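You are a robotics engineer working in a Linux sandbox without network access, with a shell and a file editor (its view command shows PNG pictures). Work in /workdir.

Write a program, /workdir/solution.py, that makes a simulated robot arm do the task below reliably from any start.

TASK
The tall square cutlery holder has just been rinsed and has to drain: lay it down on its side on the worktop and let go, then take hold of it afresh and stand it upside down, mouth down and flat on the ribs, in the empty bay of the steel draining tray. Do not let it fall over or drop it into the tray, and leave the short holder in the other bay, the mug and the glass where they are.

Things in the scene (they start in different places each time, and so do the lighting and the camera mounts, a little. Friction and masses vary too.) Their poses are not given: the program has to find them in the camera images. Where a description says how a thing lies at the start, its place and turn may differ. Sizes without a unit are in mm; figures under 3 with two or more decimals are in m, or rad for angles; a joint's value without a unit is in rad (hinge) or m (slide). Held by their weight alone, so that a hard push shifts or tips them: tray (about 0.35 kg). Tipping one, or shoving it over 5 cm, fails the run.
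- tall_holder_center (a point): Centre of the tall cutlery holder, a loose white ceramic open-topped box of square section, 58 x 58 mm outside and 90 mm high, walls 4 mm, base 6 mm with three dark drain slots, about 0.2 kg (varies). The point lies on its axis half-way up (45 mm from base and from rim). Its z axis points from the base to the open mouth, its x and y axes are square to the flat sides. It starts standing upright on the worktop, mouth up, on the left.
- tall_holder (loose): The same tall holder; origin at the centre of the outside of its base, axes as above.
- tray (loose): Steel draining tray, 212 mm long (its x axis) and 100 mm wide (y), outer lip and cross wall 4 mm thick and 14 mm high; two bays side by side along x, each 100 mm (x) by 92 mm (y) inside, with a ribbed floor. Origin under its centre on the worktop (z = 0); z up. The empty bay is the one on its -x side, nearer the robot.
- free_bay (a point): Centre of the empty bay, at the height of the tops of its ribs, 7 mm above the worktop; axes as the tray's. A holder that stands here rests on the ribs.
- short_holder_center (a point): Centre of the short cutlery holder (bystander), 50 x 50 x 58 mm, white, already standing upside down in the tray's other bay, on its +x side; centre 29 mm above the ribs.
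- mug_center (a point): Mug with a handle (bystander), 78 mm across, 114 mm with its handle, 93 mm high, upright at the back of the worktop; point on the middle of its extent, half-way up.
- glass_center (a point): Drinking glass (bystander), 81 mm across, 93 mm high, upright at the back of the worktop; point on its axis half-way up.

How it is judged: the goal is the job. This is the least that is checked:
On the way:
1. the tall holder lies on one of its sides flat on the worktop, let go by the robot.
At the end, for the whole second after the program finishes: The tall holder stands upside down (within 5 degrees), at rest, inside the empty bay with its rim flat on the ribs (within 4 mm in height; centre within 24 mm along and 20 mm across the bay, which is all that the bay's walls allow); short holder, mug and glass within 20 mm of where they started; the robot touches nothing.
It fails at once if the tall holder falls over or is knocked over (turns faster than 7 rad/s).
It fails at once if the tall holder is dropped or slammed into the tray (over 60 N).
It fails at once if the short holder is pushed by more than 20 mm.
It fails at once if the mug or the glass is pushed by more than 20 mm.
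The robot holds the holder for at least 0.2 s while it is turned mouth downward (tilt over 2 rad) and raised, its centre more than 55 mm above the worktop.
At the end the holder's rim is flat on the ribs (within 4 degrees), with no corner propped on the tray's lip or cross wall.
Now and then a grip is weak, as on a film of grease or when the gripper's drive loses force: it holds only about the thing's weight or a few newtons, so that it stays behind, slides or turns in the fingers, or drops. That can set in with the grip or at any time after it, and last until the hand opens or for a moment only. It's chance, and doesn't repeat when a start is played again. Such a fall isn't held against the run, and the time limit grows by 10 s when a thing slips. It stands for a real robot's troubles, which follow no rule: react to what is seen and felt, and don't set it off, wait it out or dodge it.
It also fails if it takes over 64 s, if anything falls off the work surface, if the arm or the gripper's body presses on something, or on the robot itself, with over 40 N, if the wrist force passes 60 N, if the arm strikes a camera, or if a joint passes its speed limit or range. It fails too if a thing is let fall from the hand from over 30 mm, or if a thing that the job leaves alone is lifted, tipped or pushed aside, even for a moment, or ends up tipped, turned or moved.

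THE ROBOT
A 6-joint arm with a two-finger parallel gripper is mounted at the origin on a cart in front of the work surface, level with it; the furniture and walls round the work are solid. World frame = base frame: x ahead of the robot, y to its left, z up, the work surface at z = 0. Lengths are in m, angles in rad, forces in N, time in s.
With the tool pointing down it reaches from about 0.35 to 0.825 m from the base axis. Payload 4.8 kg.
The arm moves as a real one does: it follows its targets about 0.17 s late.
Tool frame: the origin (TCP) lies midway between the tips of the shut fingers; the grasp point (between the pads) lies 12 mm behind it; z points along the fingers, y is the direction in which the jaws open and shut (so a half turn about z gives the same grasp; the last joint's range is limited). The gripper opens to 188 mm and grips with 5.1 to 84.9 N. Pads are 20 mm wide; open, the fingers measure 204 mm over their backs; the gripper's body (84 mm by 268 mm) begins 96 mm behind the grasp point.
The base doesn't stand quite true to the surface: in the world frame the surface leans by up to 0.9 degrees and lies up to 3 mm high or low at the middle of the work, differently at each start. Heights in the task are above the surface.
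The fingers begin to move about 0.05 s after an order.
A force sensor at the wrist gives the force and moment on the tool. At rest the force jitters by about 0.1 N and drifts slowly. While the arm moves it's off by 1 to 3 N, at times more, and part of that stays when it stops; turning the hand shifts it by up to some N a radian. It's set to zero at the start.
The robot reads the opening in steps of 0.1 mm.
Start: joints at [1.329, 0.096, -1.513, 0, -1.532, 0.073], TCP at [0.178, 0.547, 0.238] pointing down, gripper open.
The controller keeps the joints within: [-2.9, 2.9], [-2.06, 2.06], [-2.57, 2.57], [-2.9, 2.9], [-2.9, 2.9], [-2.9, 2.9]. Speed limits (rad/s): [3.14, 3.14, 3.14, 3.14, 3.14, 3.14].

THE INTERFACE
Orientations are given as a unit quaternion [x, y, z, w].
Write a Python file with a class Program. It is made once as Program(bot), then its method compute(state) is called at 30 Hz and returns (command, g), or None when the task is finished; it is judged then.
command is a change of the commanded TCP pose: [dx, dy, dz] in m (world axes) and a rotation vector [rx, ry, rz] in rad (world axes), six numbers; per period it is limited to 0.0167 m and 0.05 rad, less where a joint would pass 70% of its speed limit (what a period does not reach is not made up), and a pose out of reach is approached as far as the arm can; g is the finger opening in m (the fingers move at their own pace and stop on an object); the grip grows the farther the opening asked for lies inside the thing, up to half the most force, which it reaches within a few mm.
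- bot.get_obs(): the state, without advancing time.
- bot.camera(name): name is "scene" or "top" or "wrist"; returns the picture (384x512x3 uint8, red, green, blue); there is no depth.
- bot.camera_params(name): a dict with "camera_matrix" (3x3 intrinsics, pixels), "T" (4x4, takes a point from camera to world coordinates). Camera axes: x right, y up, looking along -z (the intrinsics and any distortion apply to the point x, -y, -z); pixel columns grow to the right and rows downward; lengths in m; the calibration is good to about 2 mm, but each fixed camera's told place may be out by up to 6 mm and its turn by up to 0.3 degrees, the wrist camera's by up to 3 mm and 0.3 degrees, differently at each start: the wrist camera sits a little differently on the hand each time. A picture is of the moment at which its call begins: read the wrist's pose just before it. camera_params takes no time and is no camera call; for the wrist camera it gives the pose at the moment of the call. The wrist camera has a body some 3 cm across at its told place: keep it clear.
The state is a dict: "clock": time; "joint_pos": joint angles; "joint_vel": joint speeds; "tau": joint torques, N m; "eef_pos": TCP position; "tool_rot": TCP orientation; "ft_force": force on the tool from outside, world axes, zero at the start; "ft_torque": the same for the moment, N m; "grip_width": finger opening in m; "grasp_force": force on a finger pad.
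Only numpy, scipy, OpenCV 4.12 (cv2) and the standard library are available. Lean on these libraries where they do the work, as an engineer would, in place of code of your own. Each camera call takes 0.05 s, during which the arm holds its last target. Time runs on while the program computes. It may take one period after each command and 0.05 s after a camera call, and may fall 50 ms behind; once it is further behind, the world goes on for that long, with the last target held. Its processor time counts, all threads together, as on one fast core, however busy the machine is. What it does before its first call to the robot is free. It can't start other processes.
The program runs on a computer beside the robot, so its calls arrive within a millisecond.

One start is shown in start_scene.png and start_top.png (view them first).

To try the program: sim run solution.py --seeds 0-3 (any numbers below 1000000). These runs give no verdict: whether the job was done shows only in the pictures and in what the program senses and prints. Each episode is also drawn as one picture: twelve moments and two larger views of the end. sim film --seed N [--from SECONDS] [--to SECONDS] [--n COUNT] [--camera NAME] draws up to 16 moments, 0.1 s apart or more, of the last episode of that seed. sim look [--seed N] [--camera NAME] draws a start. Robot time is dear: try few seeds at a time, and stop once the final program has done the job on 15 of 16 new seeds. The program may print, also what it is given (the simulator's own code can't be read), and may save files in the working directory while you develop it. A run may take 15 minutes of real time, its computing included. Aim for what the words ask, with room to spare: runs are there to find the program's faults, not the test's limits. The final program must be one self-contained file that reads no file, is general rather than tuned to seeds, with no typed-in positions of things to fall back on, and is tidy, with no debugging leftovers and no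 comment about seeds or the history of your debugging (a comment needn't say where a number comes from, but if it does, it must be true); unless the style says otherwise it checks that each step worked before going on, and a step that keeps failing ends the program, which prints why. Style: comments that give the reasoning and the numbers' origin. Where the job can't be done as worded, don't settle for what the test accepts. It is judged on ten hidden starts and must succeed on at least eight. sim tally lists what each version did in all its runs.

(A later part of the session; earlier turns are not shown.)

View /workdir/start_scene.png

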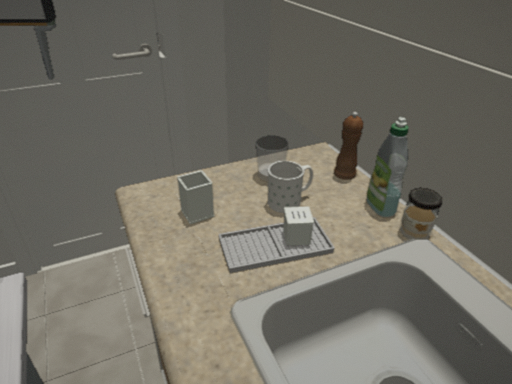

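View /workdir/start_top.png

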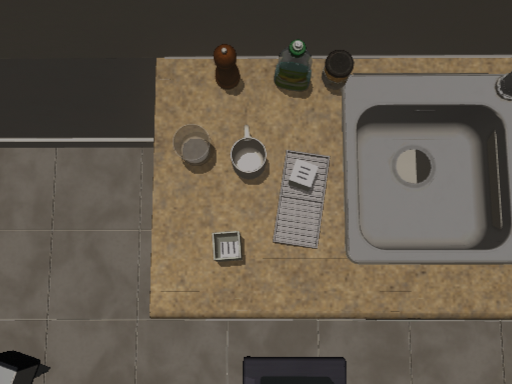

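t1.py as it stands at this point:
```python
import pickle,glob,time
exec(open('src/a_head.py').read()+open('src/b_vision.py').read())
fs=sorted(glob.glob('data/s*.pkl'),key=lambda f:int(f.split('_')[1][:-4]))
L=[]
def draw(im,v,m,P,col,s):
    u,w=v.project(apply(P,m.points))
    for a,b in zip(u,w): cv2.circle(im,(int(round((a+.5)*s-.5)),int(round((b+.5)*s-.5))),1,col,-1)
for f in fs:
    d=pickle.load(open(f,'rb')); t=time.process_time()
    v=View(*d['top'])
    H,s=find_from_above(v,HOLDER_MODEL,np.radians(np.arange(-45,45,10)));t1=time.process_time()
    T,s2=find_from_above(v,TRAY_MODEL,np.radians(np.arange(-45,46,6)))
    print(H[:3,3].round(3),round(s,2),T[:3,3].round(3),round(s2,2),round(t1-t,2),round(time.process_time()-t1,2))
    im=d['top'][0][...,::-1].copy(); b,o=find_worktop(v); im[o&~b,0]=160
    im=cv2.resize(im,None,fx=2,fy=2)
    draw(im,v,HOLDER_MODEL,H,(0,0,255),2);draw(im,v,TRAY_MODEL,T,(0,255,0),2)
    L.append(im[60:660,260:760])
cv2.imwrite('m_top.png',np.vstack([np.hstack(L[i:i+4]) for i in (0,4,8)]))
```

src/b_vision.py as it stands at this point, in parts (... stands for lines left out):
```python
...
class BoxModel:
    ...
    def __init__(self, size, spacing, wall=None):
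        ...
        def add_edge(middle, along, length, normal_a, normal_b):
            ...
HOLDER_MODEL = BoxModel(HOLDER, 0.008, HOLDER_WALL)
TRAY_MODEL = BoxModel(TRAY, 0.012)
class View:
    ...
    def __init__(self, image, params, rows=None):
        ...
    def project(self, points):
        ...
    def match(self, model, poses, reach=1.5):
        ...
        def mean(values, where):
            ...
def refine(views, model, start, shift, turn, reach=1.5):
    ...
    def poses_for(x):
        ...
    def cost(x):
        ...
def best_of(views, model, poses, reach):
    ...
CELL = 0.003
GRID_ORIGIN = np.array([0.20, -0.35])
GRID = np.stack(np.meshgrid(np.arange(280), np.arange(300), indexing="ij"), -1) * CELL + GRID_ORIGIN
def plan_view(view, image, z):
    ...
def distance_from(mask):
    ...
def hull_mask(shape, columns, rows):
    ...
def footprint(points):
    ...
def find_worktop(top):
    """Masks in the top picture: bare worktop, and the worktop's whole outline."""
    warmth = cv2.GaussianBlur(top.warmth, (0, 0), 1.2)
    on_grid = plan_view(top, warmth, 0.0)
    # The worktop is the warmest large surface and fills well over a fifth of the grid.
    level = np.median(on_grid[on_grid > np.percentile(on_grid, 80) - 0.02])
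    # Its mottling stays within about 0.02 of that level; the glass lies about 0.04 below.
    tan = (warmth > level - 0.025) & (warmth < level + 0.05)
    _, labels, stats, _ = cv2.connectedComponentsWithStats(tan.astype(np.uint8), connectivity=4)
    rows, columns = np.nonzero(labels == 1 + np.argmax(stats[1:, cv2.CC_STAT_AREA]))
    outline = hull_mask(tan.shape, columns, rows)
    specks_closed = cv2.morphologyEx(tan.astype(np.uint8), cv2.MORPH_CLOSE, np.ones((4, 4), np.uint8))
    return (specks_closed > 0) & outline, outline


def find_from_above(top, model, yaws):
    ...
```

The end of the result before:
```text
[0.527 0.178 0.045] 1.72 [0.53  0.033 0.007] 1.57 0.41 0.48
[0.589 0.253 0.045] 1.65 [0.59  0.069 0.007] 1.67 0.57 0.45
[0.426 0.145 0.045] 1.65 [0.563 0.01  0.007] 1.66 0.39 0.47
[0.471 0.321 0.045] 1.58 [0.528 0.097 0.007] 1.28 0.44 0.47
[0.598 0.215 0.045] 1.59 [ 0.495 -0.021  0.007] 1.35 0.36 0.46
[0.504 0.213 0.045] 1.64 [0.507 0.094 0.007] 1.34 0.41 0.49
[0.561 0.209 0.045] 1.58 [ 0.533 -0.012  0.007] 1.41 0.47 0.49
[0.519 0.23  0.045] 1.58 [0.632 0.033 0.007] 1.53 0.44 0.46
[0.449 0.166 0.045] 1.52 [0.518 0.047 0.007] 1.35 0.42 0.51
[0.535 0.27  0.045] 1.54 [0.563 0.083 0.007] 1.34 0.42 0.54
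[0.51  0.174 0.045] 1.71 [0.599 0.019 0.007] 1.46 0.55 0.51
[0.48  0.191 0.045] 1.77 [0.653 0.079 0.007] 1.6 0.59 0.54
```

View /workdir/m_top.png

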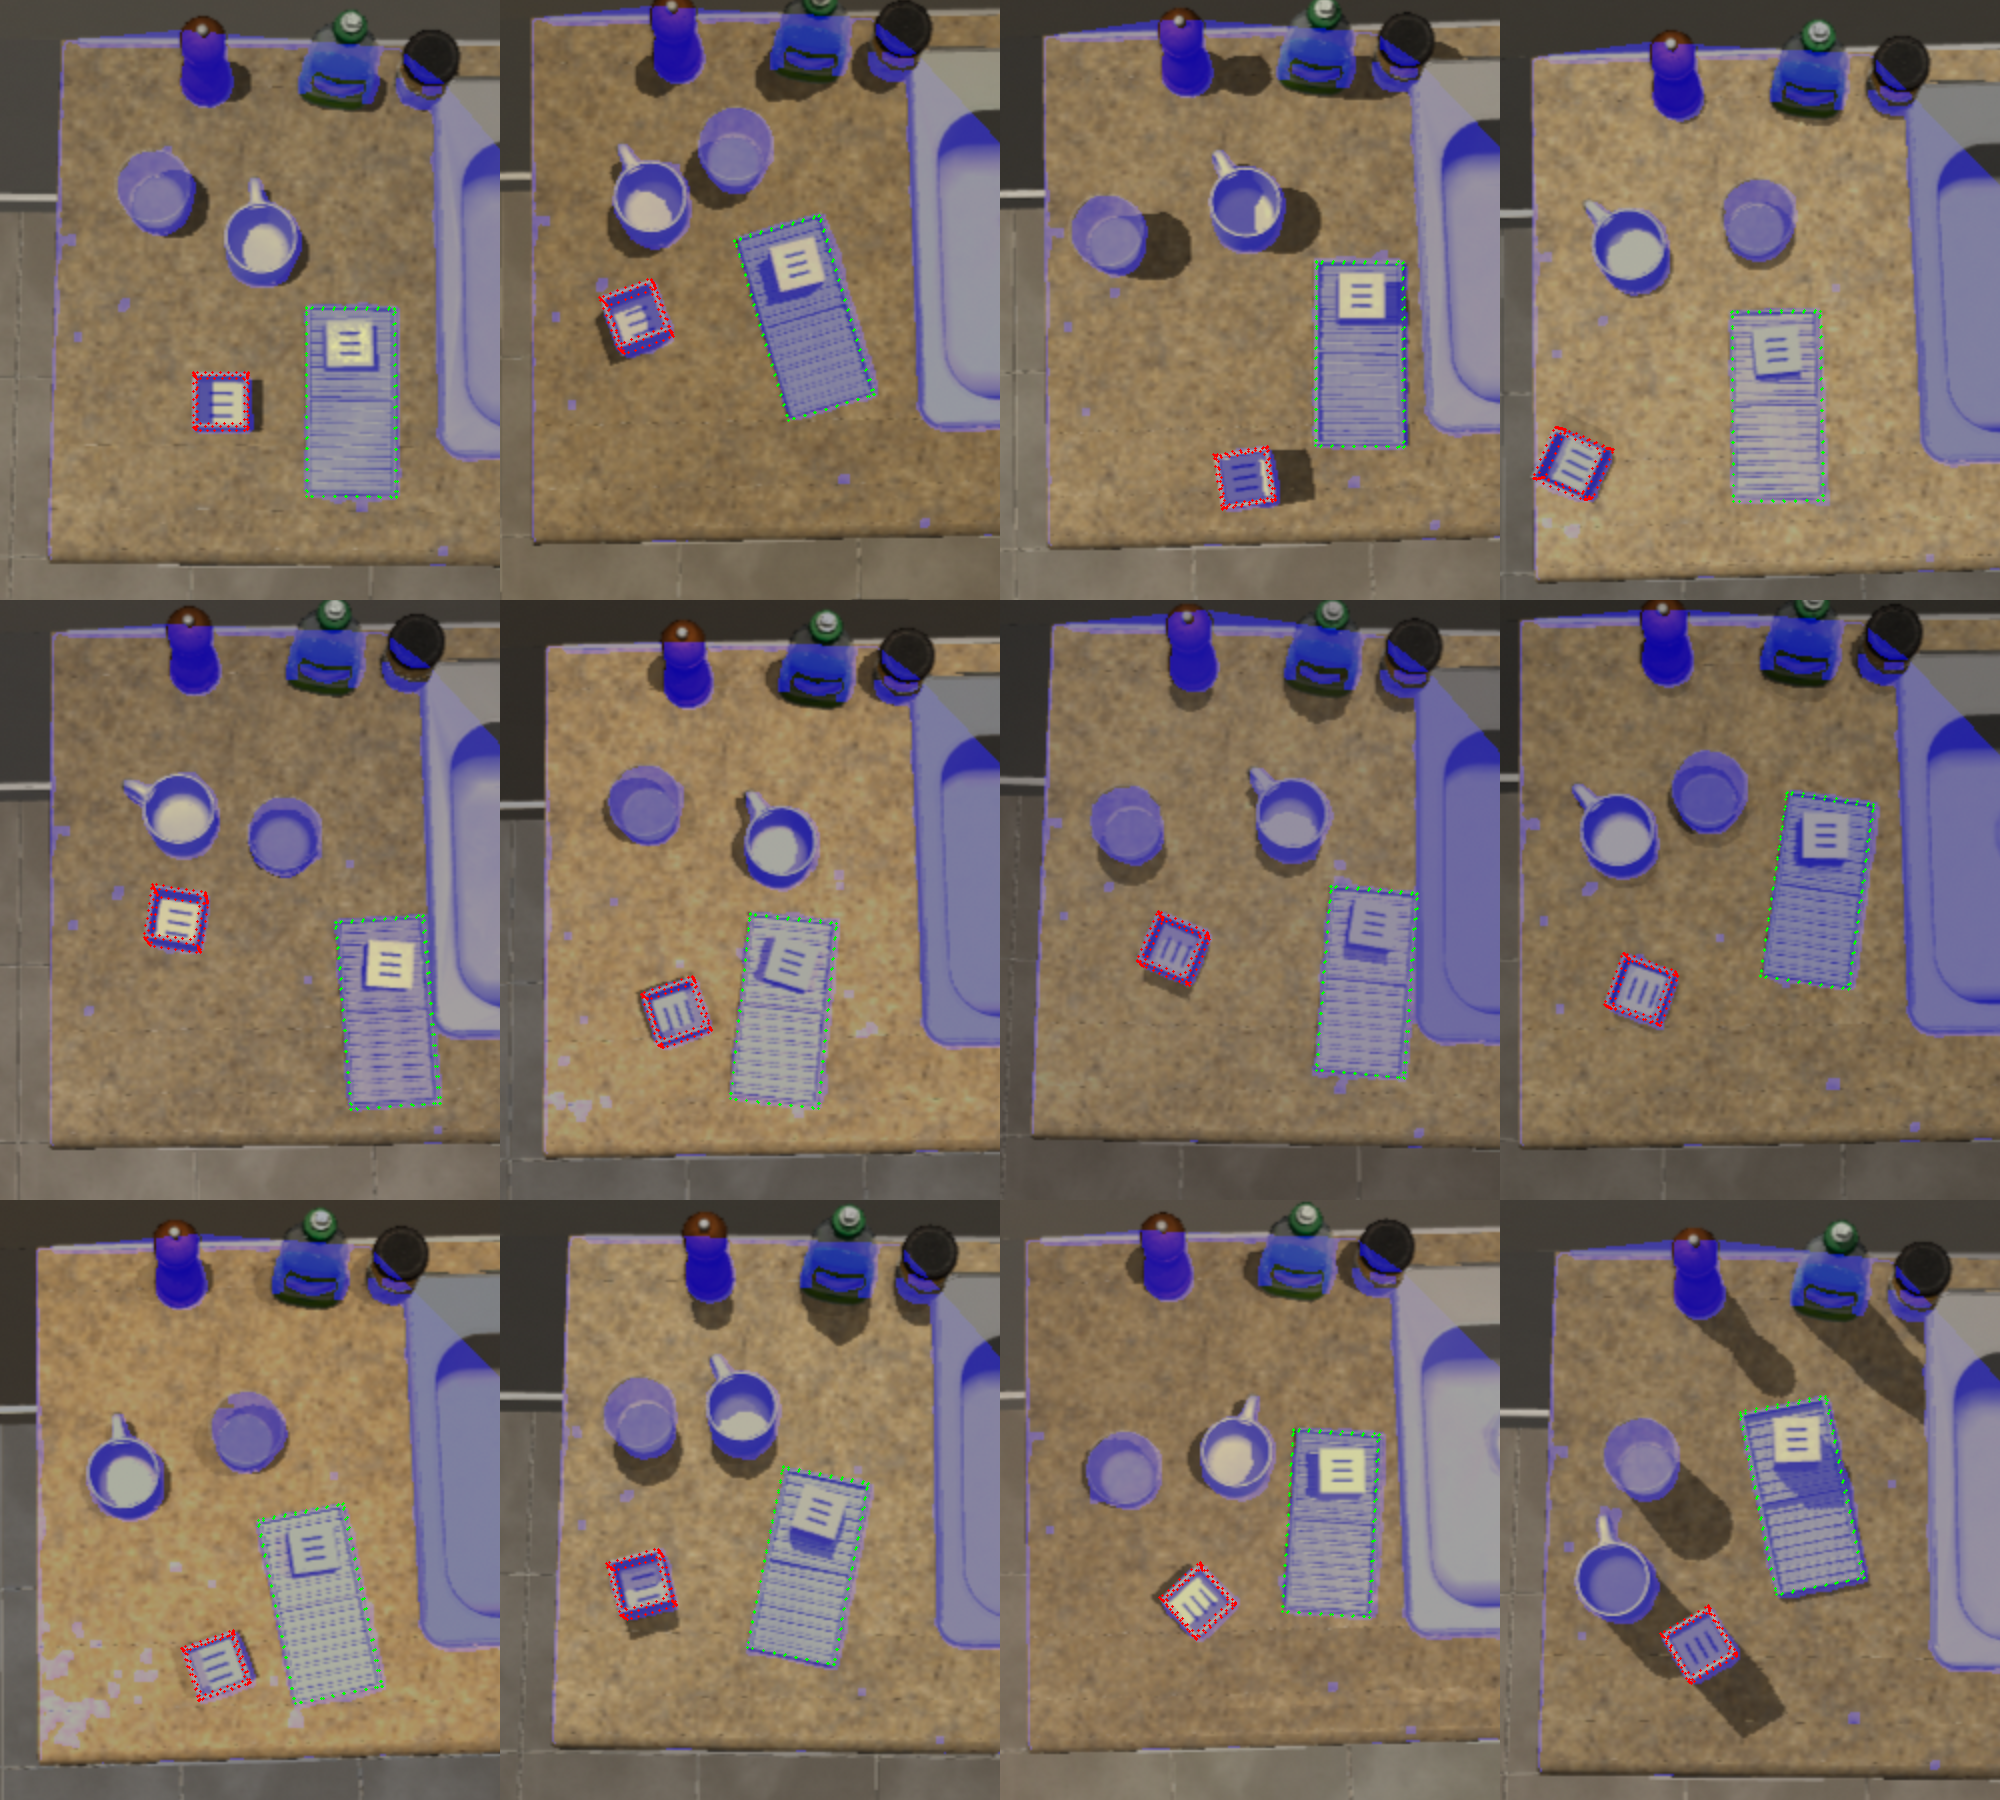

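```bash
cd /workdir; python3 - <<'E'
s=open('src/b_vision.py').read()
old=s[s.index("    # Its mottling stays"):s.index("    _, labels, stats")]
new='''    # Uneven light shifts that level, so it is followed locally. The mottling then stays
    # within about 0.02 of it, while the glass lies about 0.04 below.
    near = (np.abs(warmth - level) < 0.03).astype(np.float32)
    level = (cv2.blur(warmth * near, (61, 61)) + 0.01 * level) / (cv2.blur(near, (61, 61)) + 0.01)
    tan = (warmth > level - 0.023) & (warmth < level + 0.05)
'''
open('src/b_vision.py','w').write(s.replace(old,new))
E
cat > src/c_plan.py <<'E'
# ======================================= Planning =======================================

# Link sizes, fitted to joint angles and tool poses logged from this arm.
SHOULDER_HEIGHT, UPPER_ARM, FOREARM = 0.24389, 0.38630, 0.53671
ELBOW_OFFSET, WRIST_OFFSET, WRIST_TO_PADS = 0.01076, 0.05265, 0.36917 - PAD_DEPTH
# The controller's limits, but joint 5 is kept to where the gripper stays off the forearm.
JOINT_LOW = np.array([-2.9, -2.06, -2.57, -2.9, -2.25, -2.9])
JOINT_HIGH = np.array([2.9, 2.06, -0.2, 2.9, -0.25, 2.9])   # joints 3, 5: short of the singularities

APPROACH_OPENING = HOLDER[1] + 0.032    # 16 mm a side, three times the wrist camera's worst error
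RELEASE_OPENING = HOLDER[1] + 0.018     # less, as the pads are then centred on the holder
# The pads take the holder at its centre of mass, so that its weight cannot twist it.
# From the wall and base sizes that is 38 mm from the base, 7 mm short of the middle.
BALANCE_POINT = (0, 0, -0.007)
GRASPS = pose(BALANCE_POINT, pitch=np.radians(np.arange(0, 360, 7.5)))     # hand in holder frame
HOVER = 0.14            # pads this high keep the whole hand 25 mm above mug, glass and holder


def joints_for(hands):
    """Joint angles (N, 6) for hand poses (N, 4, 4), elbow up and wrist bent as at the start.

    The wrist's sideways offset depends on joint 4, so the closed form is iterated.
    """
    wrist = hands[:, :3, 3] - WRIST_TO_PADS * hands[:, :3, 2]
    offset = 0.0
    for _ in range(6):
        x, y, z = (wrist + offset).T
        reach = np.sqrt(np.maximum(x * x + y * y - ELBOW_OFFSET ** 2, 1e-6))
        rise = z - SHOULDER_HEIGHT
        bend = np.arccos(np.clip((reach ** 2 + rise ** 2 - UPPER_ARM ** 2 - FOREARM ** 2)
                                 / (2 * UPPER_ARM * FOREARM), -1, 1))
        q1 = np.arctan2(y, x) - np.arctan2(ELBOW_OFFSET, reach)
        q2 = np.arctan2(reach, rise) - np.arctan2(FOREARM * np.sin(bend), UPPER_ARM + FOREARM * np.cos(bend))
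        forearm = Rotation.from_euler("ZY", np.column_stack([q1, q2 + bend])).as_matrix()
        m = np.swapaxes(forearm, 1, 2) @ hands[:, :3, :3]
        q4 = np.arctan2(m[:, 1, 2], m[:, 0, 2])
        offset = WRIST_OFFSET * (forearm[:, :, 1] * np.cos(q4)[:, None] - forearm[:, :, 0] * np.sin(q4)[:, None])
    return np.column_stack([q1, q2, -bend, q4, -np.arccos(np.clip(m[:, 2, 2], -1, 1)),
                            np.arctan2(-m[:, 2, 1], m[:, 2, 0])])


def joint_margin(joints):
    return np.minimum(joints - JOINT_LOW, JOINT_HIGH - joints).min(axis=-1)


def between(a, b, fractions):
    """Hand poses from a to b: a straight line, with heading and lean changing evenly.

    The heading goes the way round that joint 6 can follow: it is near joint 1 less joint 6.
    """
    ends = np.array([a, b])
    angles = Rotation.from_matrix(ends[:, :3, :3] * (1, -1, -1)).as_euler("ZYX")
    joints = joints_for(ends)
    angles[:, 0] += 2 * np.pi * np.round((joints[:, 0] - joints[:, 5] - angles[:, 0]) / (2 * np.pi))
    f = np.asarray(fractions)[:, None]
    yaw, pitch, roll = (angles[0] + f * (angles[1] - angles[0])).T
    return pose(a[:3, 3] + f * (b[:3, 3] - a[:3, 3]), yaw, pitch, roll + np.pi)


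def hand_points():
    """Points on the hand's surface, in the hand frame, with the fingers open to approach."""
    points = []
    # The body: 84 x 268 mm from 96 mm behind the pads. It is sampled most finely at that end.
    for z, count in ((-0.096, 19), (-0.125, 10), (-0.165, 10), (-0.21, 7)):
        points += [(x, y, z) for x in (-0.042, 0.042) for y in np.linspace(-0.134, 0.134, count)]
        points += [(x, y, z) for x in (-0.014, 0.014) for y in (-0.134, 0.134)]
    points += [(0, y, -0.096) for y in np.linspace(-0.1, 0.1, 7)]
    # The fingers: 20 x 8 mm at the tips; twice that thickness is allowed for at the root.
    for z, back in ((PAD_DEPTH, 0.008), (-0.01, 0.008), (-0.035, 0.010), (-0.065, 0.016)):
        points += [(x, side * (APPROACH_OPENING / 2 + back), z) for x in (-0.01, 0.01) for side in (-1, 1)]
    # The camera: 30 mm across at the place that camera_params gives for it.
    points += [(0.085, y, -0.185) for y in (-0.04, -0.01)]
    return np.array(points)


HAND_POINTS = hand_points()


class Layout:
    """Where things are: distances to the obstacles, and the worktop that is free."""

    def __init__(self, top, tray, holder):
        self.tray = tray
        self.bay = tray @ pose((-BAY_X, 0, RIB_TOP - TRAY[2] / 2))
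        bare, outline = find_worktop(top)
        known = np.zeros_like(bare)
        for model, where in ((TRAY_MODEL, tray), (HOLDER_MODEL, holder)):
            known |= hull_mask(bare.shape, *top.project(apply(where, model.corners)))
        known = cv2.dilate(known.astype(np.uint8), np.ones((5, 5), np.uint8)) > 0

        # Any other patch of about a cup's area (5000 mm2) is taken to be as high as a cup.
        # That leaves out specks and the sink.
        other = plan_view(top, (outline & ~bare & ~known).astype(np.uint8), CUP_TOP)
        other = cv2.morphologyEx(other, cv2.MORPH_OPEN, np.ones((3, 3), np.uint8))
        _, labels, stats, _ = cv2.connectedComponentsWithStats(other)
        areas = stats[:, cv2.CC_STAT_AREA] * CELL ** 2
        cups = np.zeros(GRID.shape[:2], bool)
        for label in np.flatnonzero((areas > 0.0015) & (areas < 0.02)):
            rows, columns = np.nonzero(labels == label)
            cups |= hull_mask(cups.shape, columns, rows)

        # Bottles, the tallest about 0.25 m, stand in the last 0.12 m before the wall.
        worktop = plan_view(top, outline.astype(np.uint8), 0.0) > 0
        back = GRID[..., 0] > GRID[worktop, 0].max() - 0.12
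        # The short holder may stand anywhere in its bay, so that is avoided as a whole.
        steel = footprint(apply(tray, TRAY_MODEL.corners))
        short = footprint(apply(tray, TRAY_MODEL.corners * np.r_[BAY / TRAY[:2], 1] + (BAY_X, 0, 0)))
        self.tops = np.array([TRAY[2], SHORT_TOP, CUP_TOP, 0.30], np.float32)
        self.distances = np.dstack([distance_from(mask) for mask in (steel, short, cups, back)])

        free = plan_view(top, (outline & (bare | known)).astype(np.uint8), 0.0)
        free = cv2.morphologyEx(free, cv2.MORPH_CLOSE, np.ones((9, 9), np.uint8)) > 0
        self.room = distance_from(~free | steel | cups | back)

    def clearance(self, points):
        """Least distance from the worktop and the obstacles for each set of points (N, M, 3)."""
        cells = (points[..., :2] - GRID_ORIGIN) / CELL
        beside = sample(self.distances, cells[..., 1], cells[..., 0])
        above = np.maximum(points[..., 2:].astype(np.float32) - self.tops, 0)
        nearest = np.sqrt((beside * beside + above * above).reshape(len(points), -1).min(axis=1))
        # Heights above the worktop are known better than the obstacles' places, and only
        # the fingertips come near it: 15 mm of credit spares them the planner's penalty.
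        return np.minimum(nearest, points[..., 2].min(axis=1) + 0.015)

    def rate(self, hands):
        """(cost, joints) of hand poses; costs are comparable to seconds, infinite if unusable."""
        shape, hands = hands.shape[:-2], hands.reshape(-1, 4, 4)
        cost, joints = np.full(len(hands), np.inf), np.zeros((len(hands), 6))
        lean = np.arccos(np.clip(-hands[:, 2, 2], -1, 1))
        # Past 62 degrees of lean the body comes within 35 mm of the worktop at a lying holder.
        which = np.flatnonzero((lean < np.radians(62)) & (np.abs(hands[:, 2, 1]) < 0.45))
        for part in np.array_split(which, len(which) // 2000 + 1) if len(which) else ():
            joints[part] = joints_for(hands[part])
            margin = joint_margin(joints[part])
            gap = self.clearance(apply(hands[part], HAND_POINTS))
            cost[part] = np.where((margin > 0.05) & (gap > 0.003),
                                  8 * np.maximum(1 - gap / 0.03, 0) ** 2
                                  + 3 * np.maximum(1 - margin / 0.4, 0) ** 2 + lean[part] ** 2, np.inf)
        return cost.reshape(shape), joints.reshape(shape + (6,))

    def bay_places(self):
        """(poses, costs) for the holder upside down in the bay."""
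        # Turned 15 degrees it is 71 mm wide and still has 10 mm to the walls; square is best.
        skew = np.radians(np.tile([0, -15, 15], 4))
        yaws = np.repeat(np.arange(4) * np.pi / 2, 3) + skew
        # 3 mm off centre, away from the short holder, gives a finger more room on that side.
        return self.bay @ pose((-0.003, 0, HOLDER[2] / 2), yaws, np.pi), 4 * np.abs(skew)

    def resting_places(self, pitches, near):
        """(poses, costs) for the holder on free worktop: by spot, heading, pitch and half turn."""
        spots, room = GRID[::10, ::10].reshape(-1, 2), self.room[::10, ::10].ravel()
        # A lying holder's corners are 54 mm from its centre; more room is worth a detour,
        # since the holder is turned here and might be dropped.
        cost = 25 * np.maximum(0.11 - room, 0) + 3 * np.linalg.norm(spots - near[:2], axis=1)
        cost[room < 0.062] = np.inf
        keep = np.argsort(cost)[:min(14, np.isfinite(cost).sum())]
        if not len(keep):
            raise Failure("there is no free place on the worktop")
        turns = pose(yaw=np.radians(np.arange(0, 360, 20))[:, None], pitch=pitches)
        turns[..., 2, 3] = np.abs(turns[..., 2, :3]) @ HOLDER / 2
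        turns = turns[:, :, None] @ pose(yaw=[0, np.pi])
        places = pose(np.column_stack([spots[keep], np.zeros(len(keep))]))[:, None, None, None] @ turns
        return places.reshape(-1, 4, 4), np.repeat(cost[keep], turns[..., 0, 0].size)

    def is_clear(self, hands, held):
        """Whether the hand can carry the holder (`held`, in the hand frame) through these poses."""
        path = np.concatenate([between(a, b, np.linspace(0, 1, 14)) for a, b in zip(hands, hands[1:])])
        joints = joints_for(path)
        load = apply(path @ held, HOLDER_MODEL.points)
        return (joint_margin(joints).min() > 0.02 and np.abs(np.diff(joints, axis=0)).max() < 1.0
                and load[..., 2].min() > 0.012 and self.clearance(load).min() > 0.014
                and self.clearance(apply(path, HAND_POINTS)).min() > 0.014)

    def route(self, start, end, held, turn_first):
        """Three hand poses, from above start to above end, as low as is clear; or None.

        The holder is carried low and turned over the free worktop, before or after it
        travels, so that a drop would be short and would miss the other things.
        """
        turned_at_start, unturned_at_end = end.copy(), start.copy()
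        turned_at_start[:3, 3], unturned_at_end[:3, 3] = start[:3, 3], end[:3, 3]
        halfway = between(start, end, [0.5])[0]
        for middle in (turned_at_start if turn_first else unturned_at_end, halfway):
            for z in np.arange(0.075, 0.2, 0.0125):
                hands = [at_height(hand, z) for hand in (start, middle, end)]
                if self.is_clear(hands, held):
                    return hands
        return None

    def plan(self, holder, into_bay, joints_now):
        """The cheapest single move of the holder, or None: into the bay, or else onto its
        side at a place from which a second grasp can take it into the bay.

        Returns the hand at the pick, the holder at the goal and the route between them.
        The tables hold one row per holder pose and one column per grasp.
        """
        def travel(a, b):       # seconds at about 1 rad/s of the joint that turns most
            return np.abs(a - b).max(axis=-1)

        # The holder's four sides are alike, so it has four equivalent poses.
        picks = (holder @ pose(yaw=np.arange(4) * np.pi / 2))[:, None] @ GRASPS
        pick_cost, pick_joints = self.rate(picks)
        pick_cost += 0.7 * travel(pick_joints, joints_now)
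        goals, goal_cost = self.bay_places()
        cost, joints = self.rate(goals[:, None] @ GRASPS)
        cost += goal_cost[:, None]
        if not into_bay:
            bay_cost = cost.min(axis=0)
            goals, goal_cost = self.resting_places([np.pi / 2], holder[:3, 3])
            useful = np.isfinite(bay_cost) | np.isfinite(pick_cost).any(axis=0)
            cost, joints = np.full((len(goals), len(GRASPS)), np.inf), np.zeros((len(goals), len(GRASPS), 6))
            cost[:, useful], joints[:, useful] = self.rate(goals[:, None] @ GRASPS[useful])
            # Rows come in pairs that are the same lying holder, so either may be regrasped.
            onward = (cost + bay_cost).reshape(len(goals) // 2, -1).min(axis=1)
            cost += (goal_cost + np.repeat(onward, 2))[:, None]

        total = pick_cost[:, None] + cost + travel(pick_joints[:, None], joints)
        for index in np.argsort(total, axis=None)[:12]:
            side, goal, grasp = np.unravel_index(index, total.shape)
            if np.isfinite(total[side, goal, grasp]):
                pick, held = picks[side, grasp], np.linalg.inv(GRASPS[grasp])
                route = self.route(pick, goals[goal] @ GRASPS[grasp], held, turn_first=into_bay)
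                if route:
                    return pick, held, goals[goal], route
        return None


E
cat > t2.py <<'E'
import pickle,glob,time
exec(''.join(open('src/'+f).read() for f in ('a_head.py','b_vision.py','c_plan.py')))
np.set_printoptions(precision=2,suppress=True,linewidth=200)
log,pics=pickle.load(open(glob.glob('d2/k*')[0],'rb'))
Hs=np.tile(np.eye(4),(len(log),1,1)); Hs[:,:3,:3]=Rotation.from_quat([l[0]['tool_rot'] for l in log]).as_matrix(); Hs[:,:3,3]=[l[0]['eef_pos'] for l in log]
print('ik err',np.abs(joints_for(Hs@pose((0,0,-PAD_DEPTH)))-[l[0]['joint_pos'] for l in log]).max())
fs=sorted(glob.glob('data/s*.pkl'),key=lambda f:int(f.split('_')[1][:-4]))
L=[]
def desc(l,h):
    q=joints_for(h[None])[0]
    return 'p%s t%s q%s gap%.0f'%(h[:3,3],h[:3,2],q,1000*l.clearance(apply(h[None],HAND_POINTS))[0])
for f in fs:
    d=pickle.load(open(f,'rb'))
    v=View(*d['top'])
    H,s=find_from_above(v,HOLDER_MODEL,np.radians(np.arange(-45,45,10)))
    T,s2=find_from_above(v,TRAY_MODEL,np.radians(np.arange(-45,46,6)))
    t=time.process_time(); l=Layout(v,T,H)
    p=l.plan(H,False,np.array([.3,0,-1.7,0,-1.5,.3])); t1=time.process_time()
    p2=l.plan(p[2],True,joints_for(p[3][-1][None])[0]); t2=time.process_time()
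    print(f,round(t1-t,2),round(t2-t1,2))
    im=plan_view(v,d['top'][0],0)[...,::-1].copy()
    im[(l.distances[...,1:]==0).any(-1),2]=255; im[l.room>.062,1]=170
    im=cv2.resize(im,None,fx=2,fy=2)
    for pp,cols in ((p,((255,0,0),(255,255,0))),(p2,((0,255,255),(255,0,255)))):
        for h,c in zip((pp[0],pp[2]@np.linalg.inv(pp[1])),cols):
            print('  ',desc(l,h),'z',pp[3][0][2,3].round(3))
            for x in apply(h,HAND_POINTS): cv2.circle(im,tuple(((x[:2]-GRID_ORIGIN)/CELL*2)[::-1].astype(int).tolist()),1,c,-1)
    for x in apply(p[2],HOLDER_MODEL.points): cv2.circle(im,tuple(((x[:2]-GRID_ORIGIN)/CELL*2)[::-1].astype(int).tolist()),1,(255,255,255),-1)
    L.append(im[::-1,::-1][60:,:500])
cv2.imwrite('m_top.png',np.vstack([np.hstack(L[i:i+4]) for i in (0,4,8)]))
E
python3 t2.py
```

View /workdir/m_top.png

```text
ik err 5.093275357026528e-08
data/s0_885.pkl 0.36 0.03
   p[0.53 0.18 0.04] t[ 0.   -0.87 -0.5 ] q[ 0.79  0.78 -1.45 -0.67 -1.75 -0.6 ] gap38 z 0.075
   p[0.5  0.26 0.03] t[-0.09  0.49 -0.87] q[ 0.21  0.2  -1.87  0.59 -1.12 -1.81] gap29 z 0.075
   p[0.5  0.26 0.03] t[ 0.15 -0.85 -0.5 ] q[ 0.94  0.79 -1.45 -0.68 -1.73 -0.61] gap29 z 0.088
   p[0.48 0.03 0.06] t[ 0.48  0.13 -0.87] q[ 0.1  -0.53 -2.49  0.13 -0.67 -0.24] gap30 z 0.088
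data/s1_886.pkl 0.33 0.03
   p[0.59 0.25 0.04] t[ 0.47  0.16 -0.87] q[ 0.52  0.01 -2.13 -0.2  -0.49  0.34] gap38 z 0.075
   p[0.47 0.21 0.03] t[ 0.43 -0.75 -0.5 ] q[ 1.03  0.51 -1.9  -0.87 -1.48 -0.63] gap29 z 0.075
   p[0.47 0.21 0.03] t[-0.35  0.61 -0.71] q[ 0.04  0.43 -1.7   0.68 -1.47 -2.29] gap28 z 0.088
   p[0.54 0.05 0.06] t[-0.68 -0.19 -0.71] q[ 0.21  0.84 -1.1  -0.05 -1.99 -0.06] gap28 z 0.088
data/s2_921.pkl 0.28 0.02
   p[0.43 0.15 0.04] t[ 0.11 -0.86 -0.5 ] q[ 0.91  0.53 -1.84 -0.66 -1.64 -0.52] gap38 z 0.075
   p[0.47 0.2  0.03] t[-0.09  0.49 -0.87] q[ 0.11  0.12 -1.97  0.57 -1.16 -1.9 ] gap29 z 0.075
   p[0.47 0.2  0.03] t[ 0.15 -0.85 -0.5 ] q[ 0.93  0.66 -1.67 -0.69 -1.66 -0.57] gap29 z 0.088
   p[0.51 0.01 0.06] t[ 0.5  -0.02 -0.87] q[ 0.18 -0.42 -2.45 -0.2  -0.61  0.36] gap30 z 0.088
data/s5_924.pkl 0.34 0.02
   p[0.47 0.32 0.04] t[-0.55  0.25 -0.79] q[ 0.38  0.62 -1.36  0.46 -1.64  0.73] gap37 z 0.075
   p[0.44 0.24 0.03] t[ 0.4  -0.69 -0.61] q[ 1.07  0.44 -1.9  -0.75 -1.44  2.47] gap29 z 0.075
   p[0.44 0.24 0.03] t[-0.35  0.61 -0.71] q[ 0.1   0.37 -1.78  0.71 -1.43 -2.26] gap28 z 0.088
   p[0.47 0.1  0.06] t[-0.71  0.02 -0.71] q[ 0.18  0.69 -1.31  0.16 -1.91  0.2 ] gap29 z 0.088
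data/s3_925.pkl 0.3 0.02
   p[0.6  0.22 0.04] t[ 0.49 -0.08 -0.87] q[ 0.59  0.07 -2.1  -0.59 -0.65  1.17] gap38 z 0.075
   p[0.47 0.21 0.03] t[-0.15 -0.85 -0.5 ] q[ 0.83  0.83 -1.37 -0.51 -1.87 -0.47] gap29 z 0.075
   p[0.47 0.21 0.03] t[ 0.12  0.7  -0.71] q[-0.04  0.04 -2.16  0.94 -1.06 -1.97] gap28 z 0.088
   p[ 0.44 -0.02  0.06] t[-0.71 -0.04 -0.71] q[ 0.05  0.6  -1.46 -0.01 -1.87 -0.01] gap29 z 0.088
data/s4_927.pkl 0.31 0.02
   p[0.5  0.21 0.04] t[ 0.26 -0.82 -0.5 ] q[ 0.93  0.64 -1.67 -0.78 -1.6  -0.64] gap38 z 0.075
   p[0.5  0.26 0.03] t[-0.09  0.49 -0.87] q[ 0.21  0.2  -1.87  0.59 -1.12 -1.81] gap29 z 0.075
   p[0.5  0.26 0.03] t[ 0.15 -0.85 -0.5 ] q[ 0.94  0.79 -1.45 -0.68 -1.73 -0.61] gap29 z 0.088
   p[0.45 0.1  0.06] t[-0.46  0.19 -0.87] q[ 0.12  0.36 -1.65  0.25 -1.6  -2.68] gap26 z 0.088
data/s6_955.pkl 0.28 0.03
   p[0.56 0.21 0.04] t[ 0.57 -0.22 -0.79] q[ 0.73  0.05 -2.21 -0.89 -0.77  1.73] gap37 z 0.075
   p[0.47 0.23 0.03] t[-0.4   0.69 -0.61] q[ 0.01  0.51 -1.67  0.76 -1.54  0.8 ] gap29 z 0.075
   p[0.47 0.23 0.03] t[ 0.35 -0.61 -0.71] q[ 0.97  0.35 -1.94 -0.72 -1.34  2.37] gap28 z 0.088
   p[ 0.48 -0.01  0.06] t[-0.71  0.05 -0.71] q[ 0.02  0.69 -1.32  0.07 -1.91  0.08] gap29 z 0.088
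data/s7_958.pkl 0.39 0.03
   p[0.52 0.23 0.04] t[ 0.24  0.66 -0.71] q[ 0.03  0.03 -2.14  0.99 -0.91  1.34] gap35 z 0.075
   p[0.47 0.24 0.03] t[ 0.12 -0.7  -0.71] q[ 0.91  0.54 -1.65 -0.55 -1.54  2.5 ] gap28 z 0.075
   p[0.47 0.24 0.03] t[-0.15  0.85 -0.5 ] q[-0.08  0.42 -1.88  1.01 -1.4   0.82] gap29 z 0.088
   p[0.58 0.04 0.06] t[ 0.49 -0.08 -0.87] q[ 0.27 -0.17 -2.28 -0.38 -0.59  0.7 ] gap30 z 0.088
data/s8_961.pkl 0.23 0.04
   p[0.45 0.17 0.04] t[ 0.25 -0.83 -0.5 ] q[ 0.96  0.51 -1.87 -0.75 -1.58 -0.57] gap38 z 0.075
   p[0.47 0.23 0.03] t[-0.09  0.49 -0.87] q[ 0.17  0.12 -1.96  0.58 -1.13 -1.85] gap29 z 0.075
   p[0.47 0.23 0.03] t[ 0.15 -0.85 -0.5 ] q[ 0.95  0.7  -1.59 -0.67 -1.7  -0.57] gap29 z 0.137
   p[0.46 0.04 0.06] t[ 0.45  0.21 -0.87] q[ 0.01 -0.52 -2.47  0.31 -0.74 -0.6 ] gap28 z 0.137
data/s9_964.pkl 0.33 0.02
   p[0.54 0.27 0.04] t[ 0.25 -0.83 -0.5 ] q[ 0.94  0.79 -1.44 -0.77 -1.68 -0.69] gap38 z 0.075
   p[0.5  0.26 0.03] t[-0.09  0.49 -0.87] q[ 0.21  0.2  -1.87  0.59 -1.12 -1.81] gap29 z 0.075
   p[0.5  0.26 0.03] t[ 0.15 -0.85 -0.5 ] q[ 0.94  0.79 -1.45 -0.68 -1.73 -0.61] gap29 z 0.088
   p[0.51 0.09 0.06] t[ 0.49 -0.09 -0.87] q[ 0.46 -0.33 -2.41 -0.5  -0.69  0.98] gap30 z 0.088
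data/s10_988.pkl 0.28 0.03
   p[0.51 0.17 0.04] t[ 0.55 -0.67 -0.5 ] q[ 0.95  0.38 -2.08 -1.04 -1.32 -0.68] gap38 z 0.075
   p[0.44 0.17 0.03] t[-0.25  0.43 -0.87] q[ 0.09  0.18 -1.9   0.49 -1.33 -2.19] gap29 z 0.075
   p[0.44 0.17 0.03] t[ 0.43 -0.75 -0.5 ] q[ 1.04  0.4  -2.07 -0.86 -1.45 -0.58] gap29 z 0.088
   p[0.54 0.02 0.06] t[ 0.5  -0.05 -0.87] q[ 0.22 -0.29 -2.36 -0.28 -0.58  0.51] gap30 z 0.088
data/s11_991.pkl 0.32 0.02
   p[0.48 0.19 0.04] t[ 0.43  0.26 -0.87] q[ 0.41 -0.34 -2.41  0.13 -0.56 -0.23] gap38 z 0.075
   p[0.44 0.   0.03] t[-0.15 -0.85 -0.5 ] q[ 0.61  0.52 -1.88 -0.66 -1.62 -0.5 ] gap27 z 0.075
   p[0.44 0.   0.03] t[ 0.15  0.85 -0.5 ] q[-0.62  0.34 -1.99  0.9  -1.5   0.71] gap29 z 0.088
   p[0.6  0.07 0.06] t[ 0.49  0.1  -0.87] q[ 0.17 -0.12 -2.19  0.03 -0.55 -0.05] gap30 z 0.088
```

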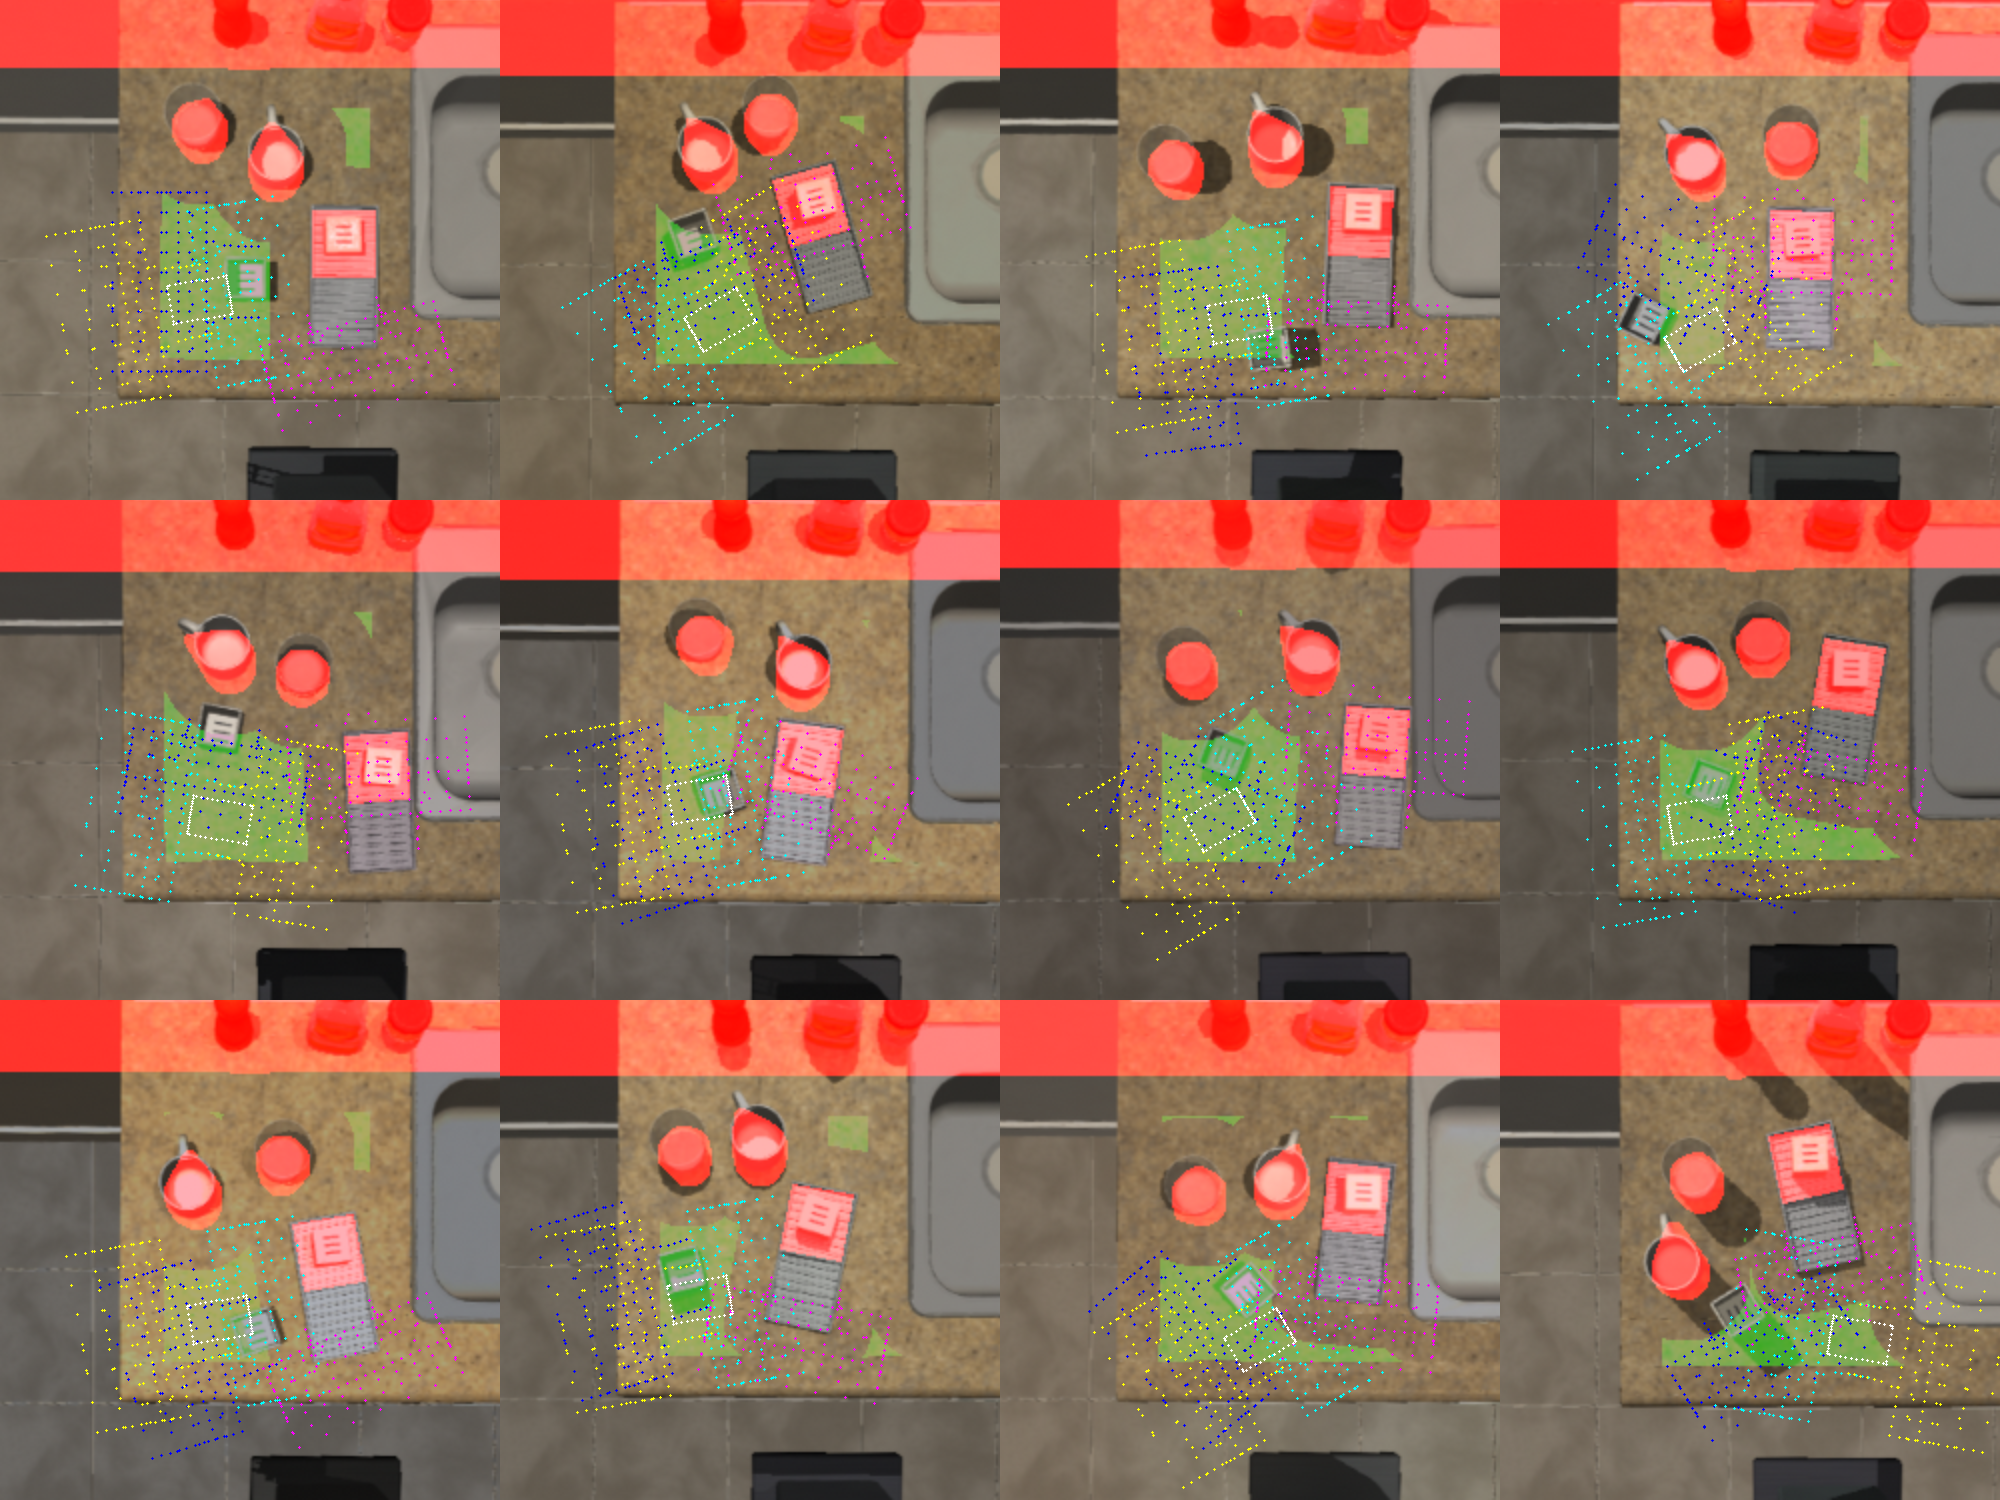

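```bash
cd /workdir; python3 - <<'E'
s=open('src/c_plan.py').read()
s=s.replace("** 2 + lean[part] ** 2, np.inf)","** 2 + 2 * lean[part] ** 2, np.inf)")
old=s[s.index("        for middle in (turned_at"):s.index("        return None\n\n    def plan")]
new='''        middle = turned_at_start if turn_first else unturned_at_end
        # Turning on the way is the second choice, taken if it saves over 30 mm of height.
        options = [(z + penalty, z, via) for z in np.arange(0.075, 0.2, 0.0125)
                   for penalty, via in ((0, middle), (0.03, halfway))]
        for _, z, via in sorted(options, key=lambda option: option[0]):
            hands = [at_height(hand, z) for hand in (start, via, end)]
            if self.is_clear(hands, held):
                return hands
'''
open('src/c_plan.py','w').write(s.replace(old,new))
E
cat > src/d_ctrl.py <<'E'
# ======================================== Motion ========================================

class Arm:
    """Motions as generators that yield one command per control period."""

    def __init__(self, state):
        self.state = state
        self.target = self.hand()
        self.opening = MAX_OPENING
        self.holding = False

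    def hand(self):
        frame = pose(self.state["eef_pos"])
        frame[:3, :3] = Rotation.from_quat(self.state["tool_rot"]).as_matrix()
        return frame @ pose((0, 0, -PAD_DEPTH))

    def step(self, target):
        tip = pose((0, 0, PAD_DEPTH))
        command = np.r_[(target @ tip - self.target @ tip)[:3, 3], turn_between(self.target, target)]
        self.target = target
        yield command, self.opening
        if self.holding and self.state["grip_width"] < HOLDER[1] - 0.004:
            raise Slip("it left the fingers")

    def wait(self, seconds):
        for _ in range(round(seconds / PERIOD)):
            yield from self.step(self.target)

    def move(self, goal):
        """Smoothly to a hand pose, without waiting for the arm to catch up."""
        start = self.target
        joints = joints_for(between(start, goal, np.linspace(0, 1, 21)))
        distance = np.linalg.norm(goal[:3, 3] - start[:3, 3])
        turn = np.linalg.norm(turn_between(start, goal))
        # A half cosine peaks at pi/2 times its mean speed. The peaks are held to 0.4 m/s,
        # 1.25 rad/s and 1.8 rad/s a joint, about 80% of where the controller would clip,
        # and the acceleration to 1.2 m/s2, which adds little to the load on the grip.
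        seconds = max(np.pi / 2 * max(distance / 0.4, turn / 1.25, np.abs(np.diff(joints, axis=0)).max() * 20 / 1.8),
                      np.pi * np.sqrt(max(distance, 0.2 * turn) / (2 * 1.2)))
        count = max(1, int(np.ceil(seconds / PERIOD)))
        for target in between(start, goal, (1 - np.cos(np.pi * np.arange(1, count + 1) / count)) / 2):
            yield from self.step(target)

    def settle(self):
        """Wait until the arm has caught up and is still."""
        yield from self.wait(LAG)
        for _ in range(round(1.0 / PERIOD)):
            if np.abs(self.state["joint_vel"]).max() < 0.015:
                break
            yield from self.step(self.target)

    def go(self, goal):
        yield from self.move(goal)
        yield from self.settle()

    def fingers(self, opening, speed):
        """Ramp the ordered opening at `speed` and wait for the fingers to stop."""
        while self.opening != opening:
            gap = opening - self.opening
            self.opening = opening if abs(gap) <= speed * PERIOD else self.opening + np.sign(gap) * speed * PERIOD
            yield from self.step(self.target)
        yield from self.wait(0.2)

    def lower_to_touch(self, depth):
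        """Creep down at most `depth` until the load is carried; says whether it was."""
        forces = []
        for _ in range(4):
            yield from self.step(self.target)
            forces.append(self.state["ft_force"][2])
        rest, floor = np.mean(forces), self.target[2, 3] - depth
        while self.target[2, 3] > floor:
            yield from self.step(at_height(self.target, self.target[2, 3] - 0.012 * PERIOD))
            if self.state["ft_force"][2] - rest > 4.0:
                yield from self.step(at_height(self.target, self.target[2, 3] + 0.012 * LAG))
                yield from self.wait(0.2)
                return True
        return False


# ======================================= The job ========================================

class Program:
    def __init__(self, bot):
        self.bot = bot
        self.arm = Arm(bot.get_obs())
        self.layout = None
        self.script = self.run()

    def compute(self, state):
        self.arm.state = state
        return next(self.script, None)

    def say(self, text):
        print(f"[{self.arm.state['clock']:5.1f} s] {text}")

    def view(self, camera):
        params = self.bot.camera_params(camera)
        return View(self.bot.camera(camera), params, rows=292 if camera == "wrist" else None)

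    def look_down_at(self, point, yaw):
        arm = self.arm
        hand = pose((0, 0, 0.17), yaw, roll=np.pi)
        hand[:2, 3] = point[:2] - hand[:2, :3] @ (0.05, -0.024, 0)
        yield from arm.go(hand)
        arm.target = arm.hand()
        return self.view("wrist")

    def run(self):
        arm = self.arm
        top = self.view("top")
        holder, a = find_from_above(top, HOLDER_MODEL, np.radians(np.arange(-45, 45, 10)))
        tray, b = find_from_above(top, TRAY_MODEL, np.radians(np.arange(-45, 46, 6)))
        v = yield from self.look_down_at(tray[:3, 3], 0)
        tray2, c = refine([v], TRAY_MODEL, tray, (.018, .018, 0), (0, 0, .06), 4)
        tray2, c = refine([v], TRAY_MODEL, tray2, (.003, .003, .008), (0, 0, .02))
        self.say(f"tray {b:.2f} {c:.2f} {(tray2-tray)[:3,3].round(4)}")
        top.frame[:2, 3] += (tray2 - tray)[:2, 3]
        holder[:2, 3] += (tray2 - tray)[:2, 3]
        self.layout = Layout(top, tray2, holder)
        yaw = 0
        for into in (False, True, None):
            arm.opening = MAX_OPENING if into is None else 0.14
            v = yield from self.look_down_at(holder[:3, 3], yaw)
            h, c = refine([v], HOLDER_MODEL, holder, (.012, .012, 0), (0, 0, .15), 4)
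            h, c = refine([v], HOLDER_MODEL, h, (.003, .003, .008), (0, 0, .04))
            self.say(f"holder {c:.2f} {(h-holder)[:3,3].round(4)} {np.degrees(turn_between(holder,h)).round(1)}")
            self.mark('look', h)
            if into is None: break
            h[2, 3] = holder[2, 3]
            holder = h
            pick, held, goal, route = self.layout.plan(holder, into, arm.state["joint_pos"])
            arm.opening = APPROACH_OPENING
            yield from arm.move(at_height(pick, HOVER))
            yield from arm.go(pick)
            self.view("wrist"); self.mark('hand', arm.hand() @ held)
            yield from arm.fingers(HOLDER[1] - 0.008, 0.07)
            self.say(f"grip {arm.state['grip_width']} {arm.state['grasp_force']}")
            arm.holding = True
            self.view("wrist"); self.mark('hand', arm.hand() @ held)
            for hand in route:
                yield from arm.go(hand)
                self.view("wrist"); self.mark('hand', arm.hand() @ held)
            place = goal @ np.linalg.inv(held)
            yield from arm.go(at_height(place, place[2, 3] + 0.011))
            self.view("wrist"); self.mark('hand', arm.hand() @ held)
            ok = yield from arm.lower_to_touch(0.024)
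            self.say(f"touch {ok} {(arm.hand()-place)[:3,3].round(4)}")
            holder = arm.hand() @ held
            arm.holding = False
            yield from arm.fingers(RELEASE_OPENING, 0.07)
            yield from arm.move(at_height(arm.target, HOVER))
            yaw = np.arctan2(-place[0, 1], place[1, 1]) + np.pi
    def mark(self,*a): pass
E
cat > build.sh <<'E'
cd /workdir
cat src/a_head.py src/b_vision.py src/c_plan.py src/d_ctrl.py > solution.py
cat solution.py src/rec.py > dev.py
E
cat > src/rec.py <<'E'

import pickle, os
Base = Program
class Rec:
    def __init__(s, bot): s.bot = bot; s.pics = []
    def get_obs(s): return s.bot.get_obs()
    def camera_params(s, n): return s.bot.camera_params(n)
    def camera(s, n):
        o = s.bot.get_obs(); p = s.bot.camera_params(n); im = s.bot.camera(n)
        s.pics.append(dict(cam=n, im=im, params=p, obs=o)); return im
class Program(Base):
    def __init__(s, bot):
        s.rec = Rec(bot); s.log = []; s.lines = []
        Base.__init__(s, s.rec)
    def mark(s, kind, P): s.rec.pics[-1].update(kind=kind, pose=P.copy())
    def compute(s, st):
        r = None
        try:
            r = Base.compute(s, st)
            s.log.append((st, s.arm.target.copy(), s.arm.opening))
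            return r
        finally:
            if r is None:
                name = '/workdir/rec/r%d.pkl' % os.getpid()
                print(name); pickle.dump((s.log, s.rec.pics), open(name, 'wb'))
E
mkdir -p rec; sh build.sh; sim run dev.py --seeds 0,8
```

```text
seed 0: ran (32.97 s, 0.52 s of it while the program computed)
  peaks (forces smoothed over 0.04 s; joint_speed as a share of its limit): {'wrist_N': 5.88, 'joint_speed': 0.47}
  printed:
    [  3.1 s] tray 1.57 1.48 [-0.0037  0.0004 -0.0007]
    [  4.3 s] holder 1.50 [-0.0033 -0.0009  0.0026] [0. 0. 0.]
    [  8.5 s] grip 0.05782399999999999 42.425233125686646
    [ 14.6 s] touch True [0.0003 0.0012 0.0031]
    [ 17.2 s] holder 1.39 [ 0.0016 -0.0059 -0.0007] [-0.  -0.   0.7]
    [ 20.4 s] grip 0.05782399999999999 42.432289123535156
    [ 29.3 s] touch True [ 0.0025 -0.0011 -0.0014]
    [ 31.6 s] holder 0.81 [-0.0036 -0.0026  0.008 ] [-0.  -0.   1.2]
    /workdir/rec/r1233.pkl
seed 8: ran (32.49 s, 0.41 s of it while the program computed)
  peaks (forces smoothed over 0.04 s; joint_speed as a share of its limit): {'wrist_N': 8.29, 'joint_speed': 0.39}
  printed:
    [  3.0 s] tray 1.35 1.46 [-0.0016  0.0034 -0.0019]
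    [  4.2 s] holder 1.69 [ 0.0004 -0.0021 -0.0004] [0.  0.  1.6]
    [  8.7 s] grip 0.05782399999999999 42.38482675958721
    [ 15.0 s] touch True [-0.0004  0.0007  0.0015]
    [ 17.6 s] holder 1.55 [ 0.0008 -0.003  -0.0013] [ 0. -0.  1.]
    [ 20.9 s] grip 0.05782399999999999 42.30016078672634
    [ 28.9 s] touch True [ 0.0028 -0.0023 -0.0014]
    [ 31.1 s] holder 0.59 [-0.0075  0.0104 -0.0019] [-0.  -0.  -9.1]
    /workdir/rec/r1234.pkl
seed 0 drawn, picture: /workdir/pics/film_15_0.png
seed 8 drawn, picture: /workdir/pics/film_15_8.png
2 run
```

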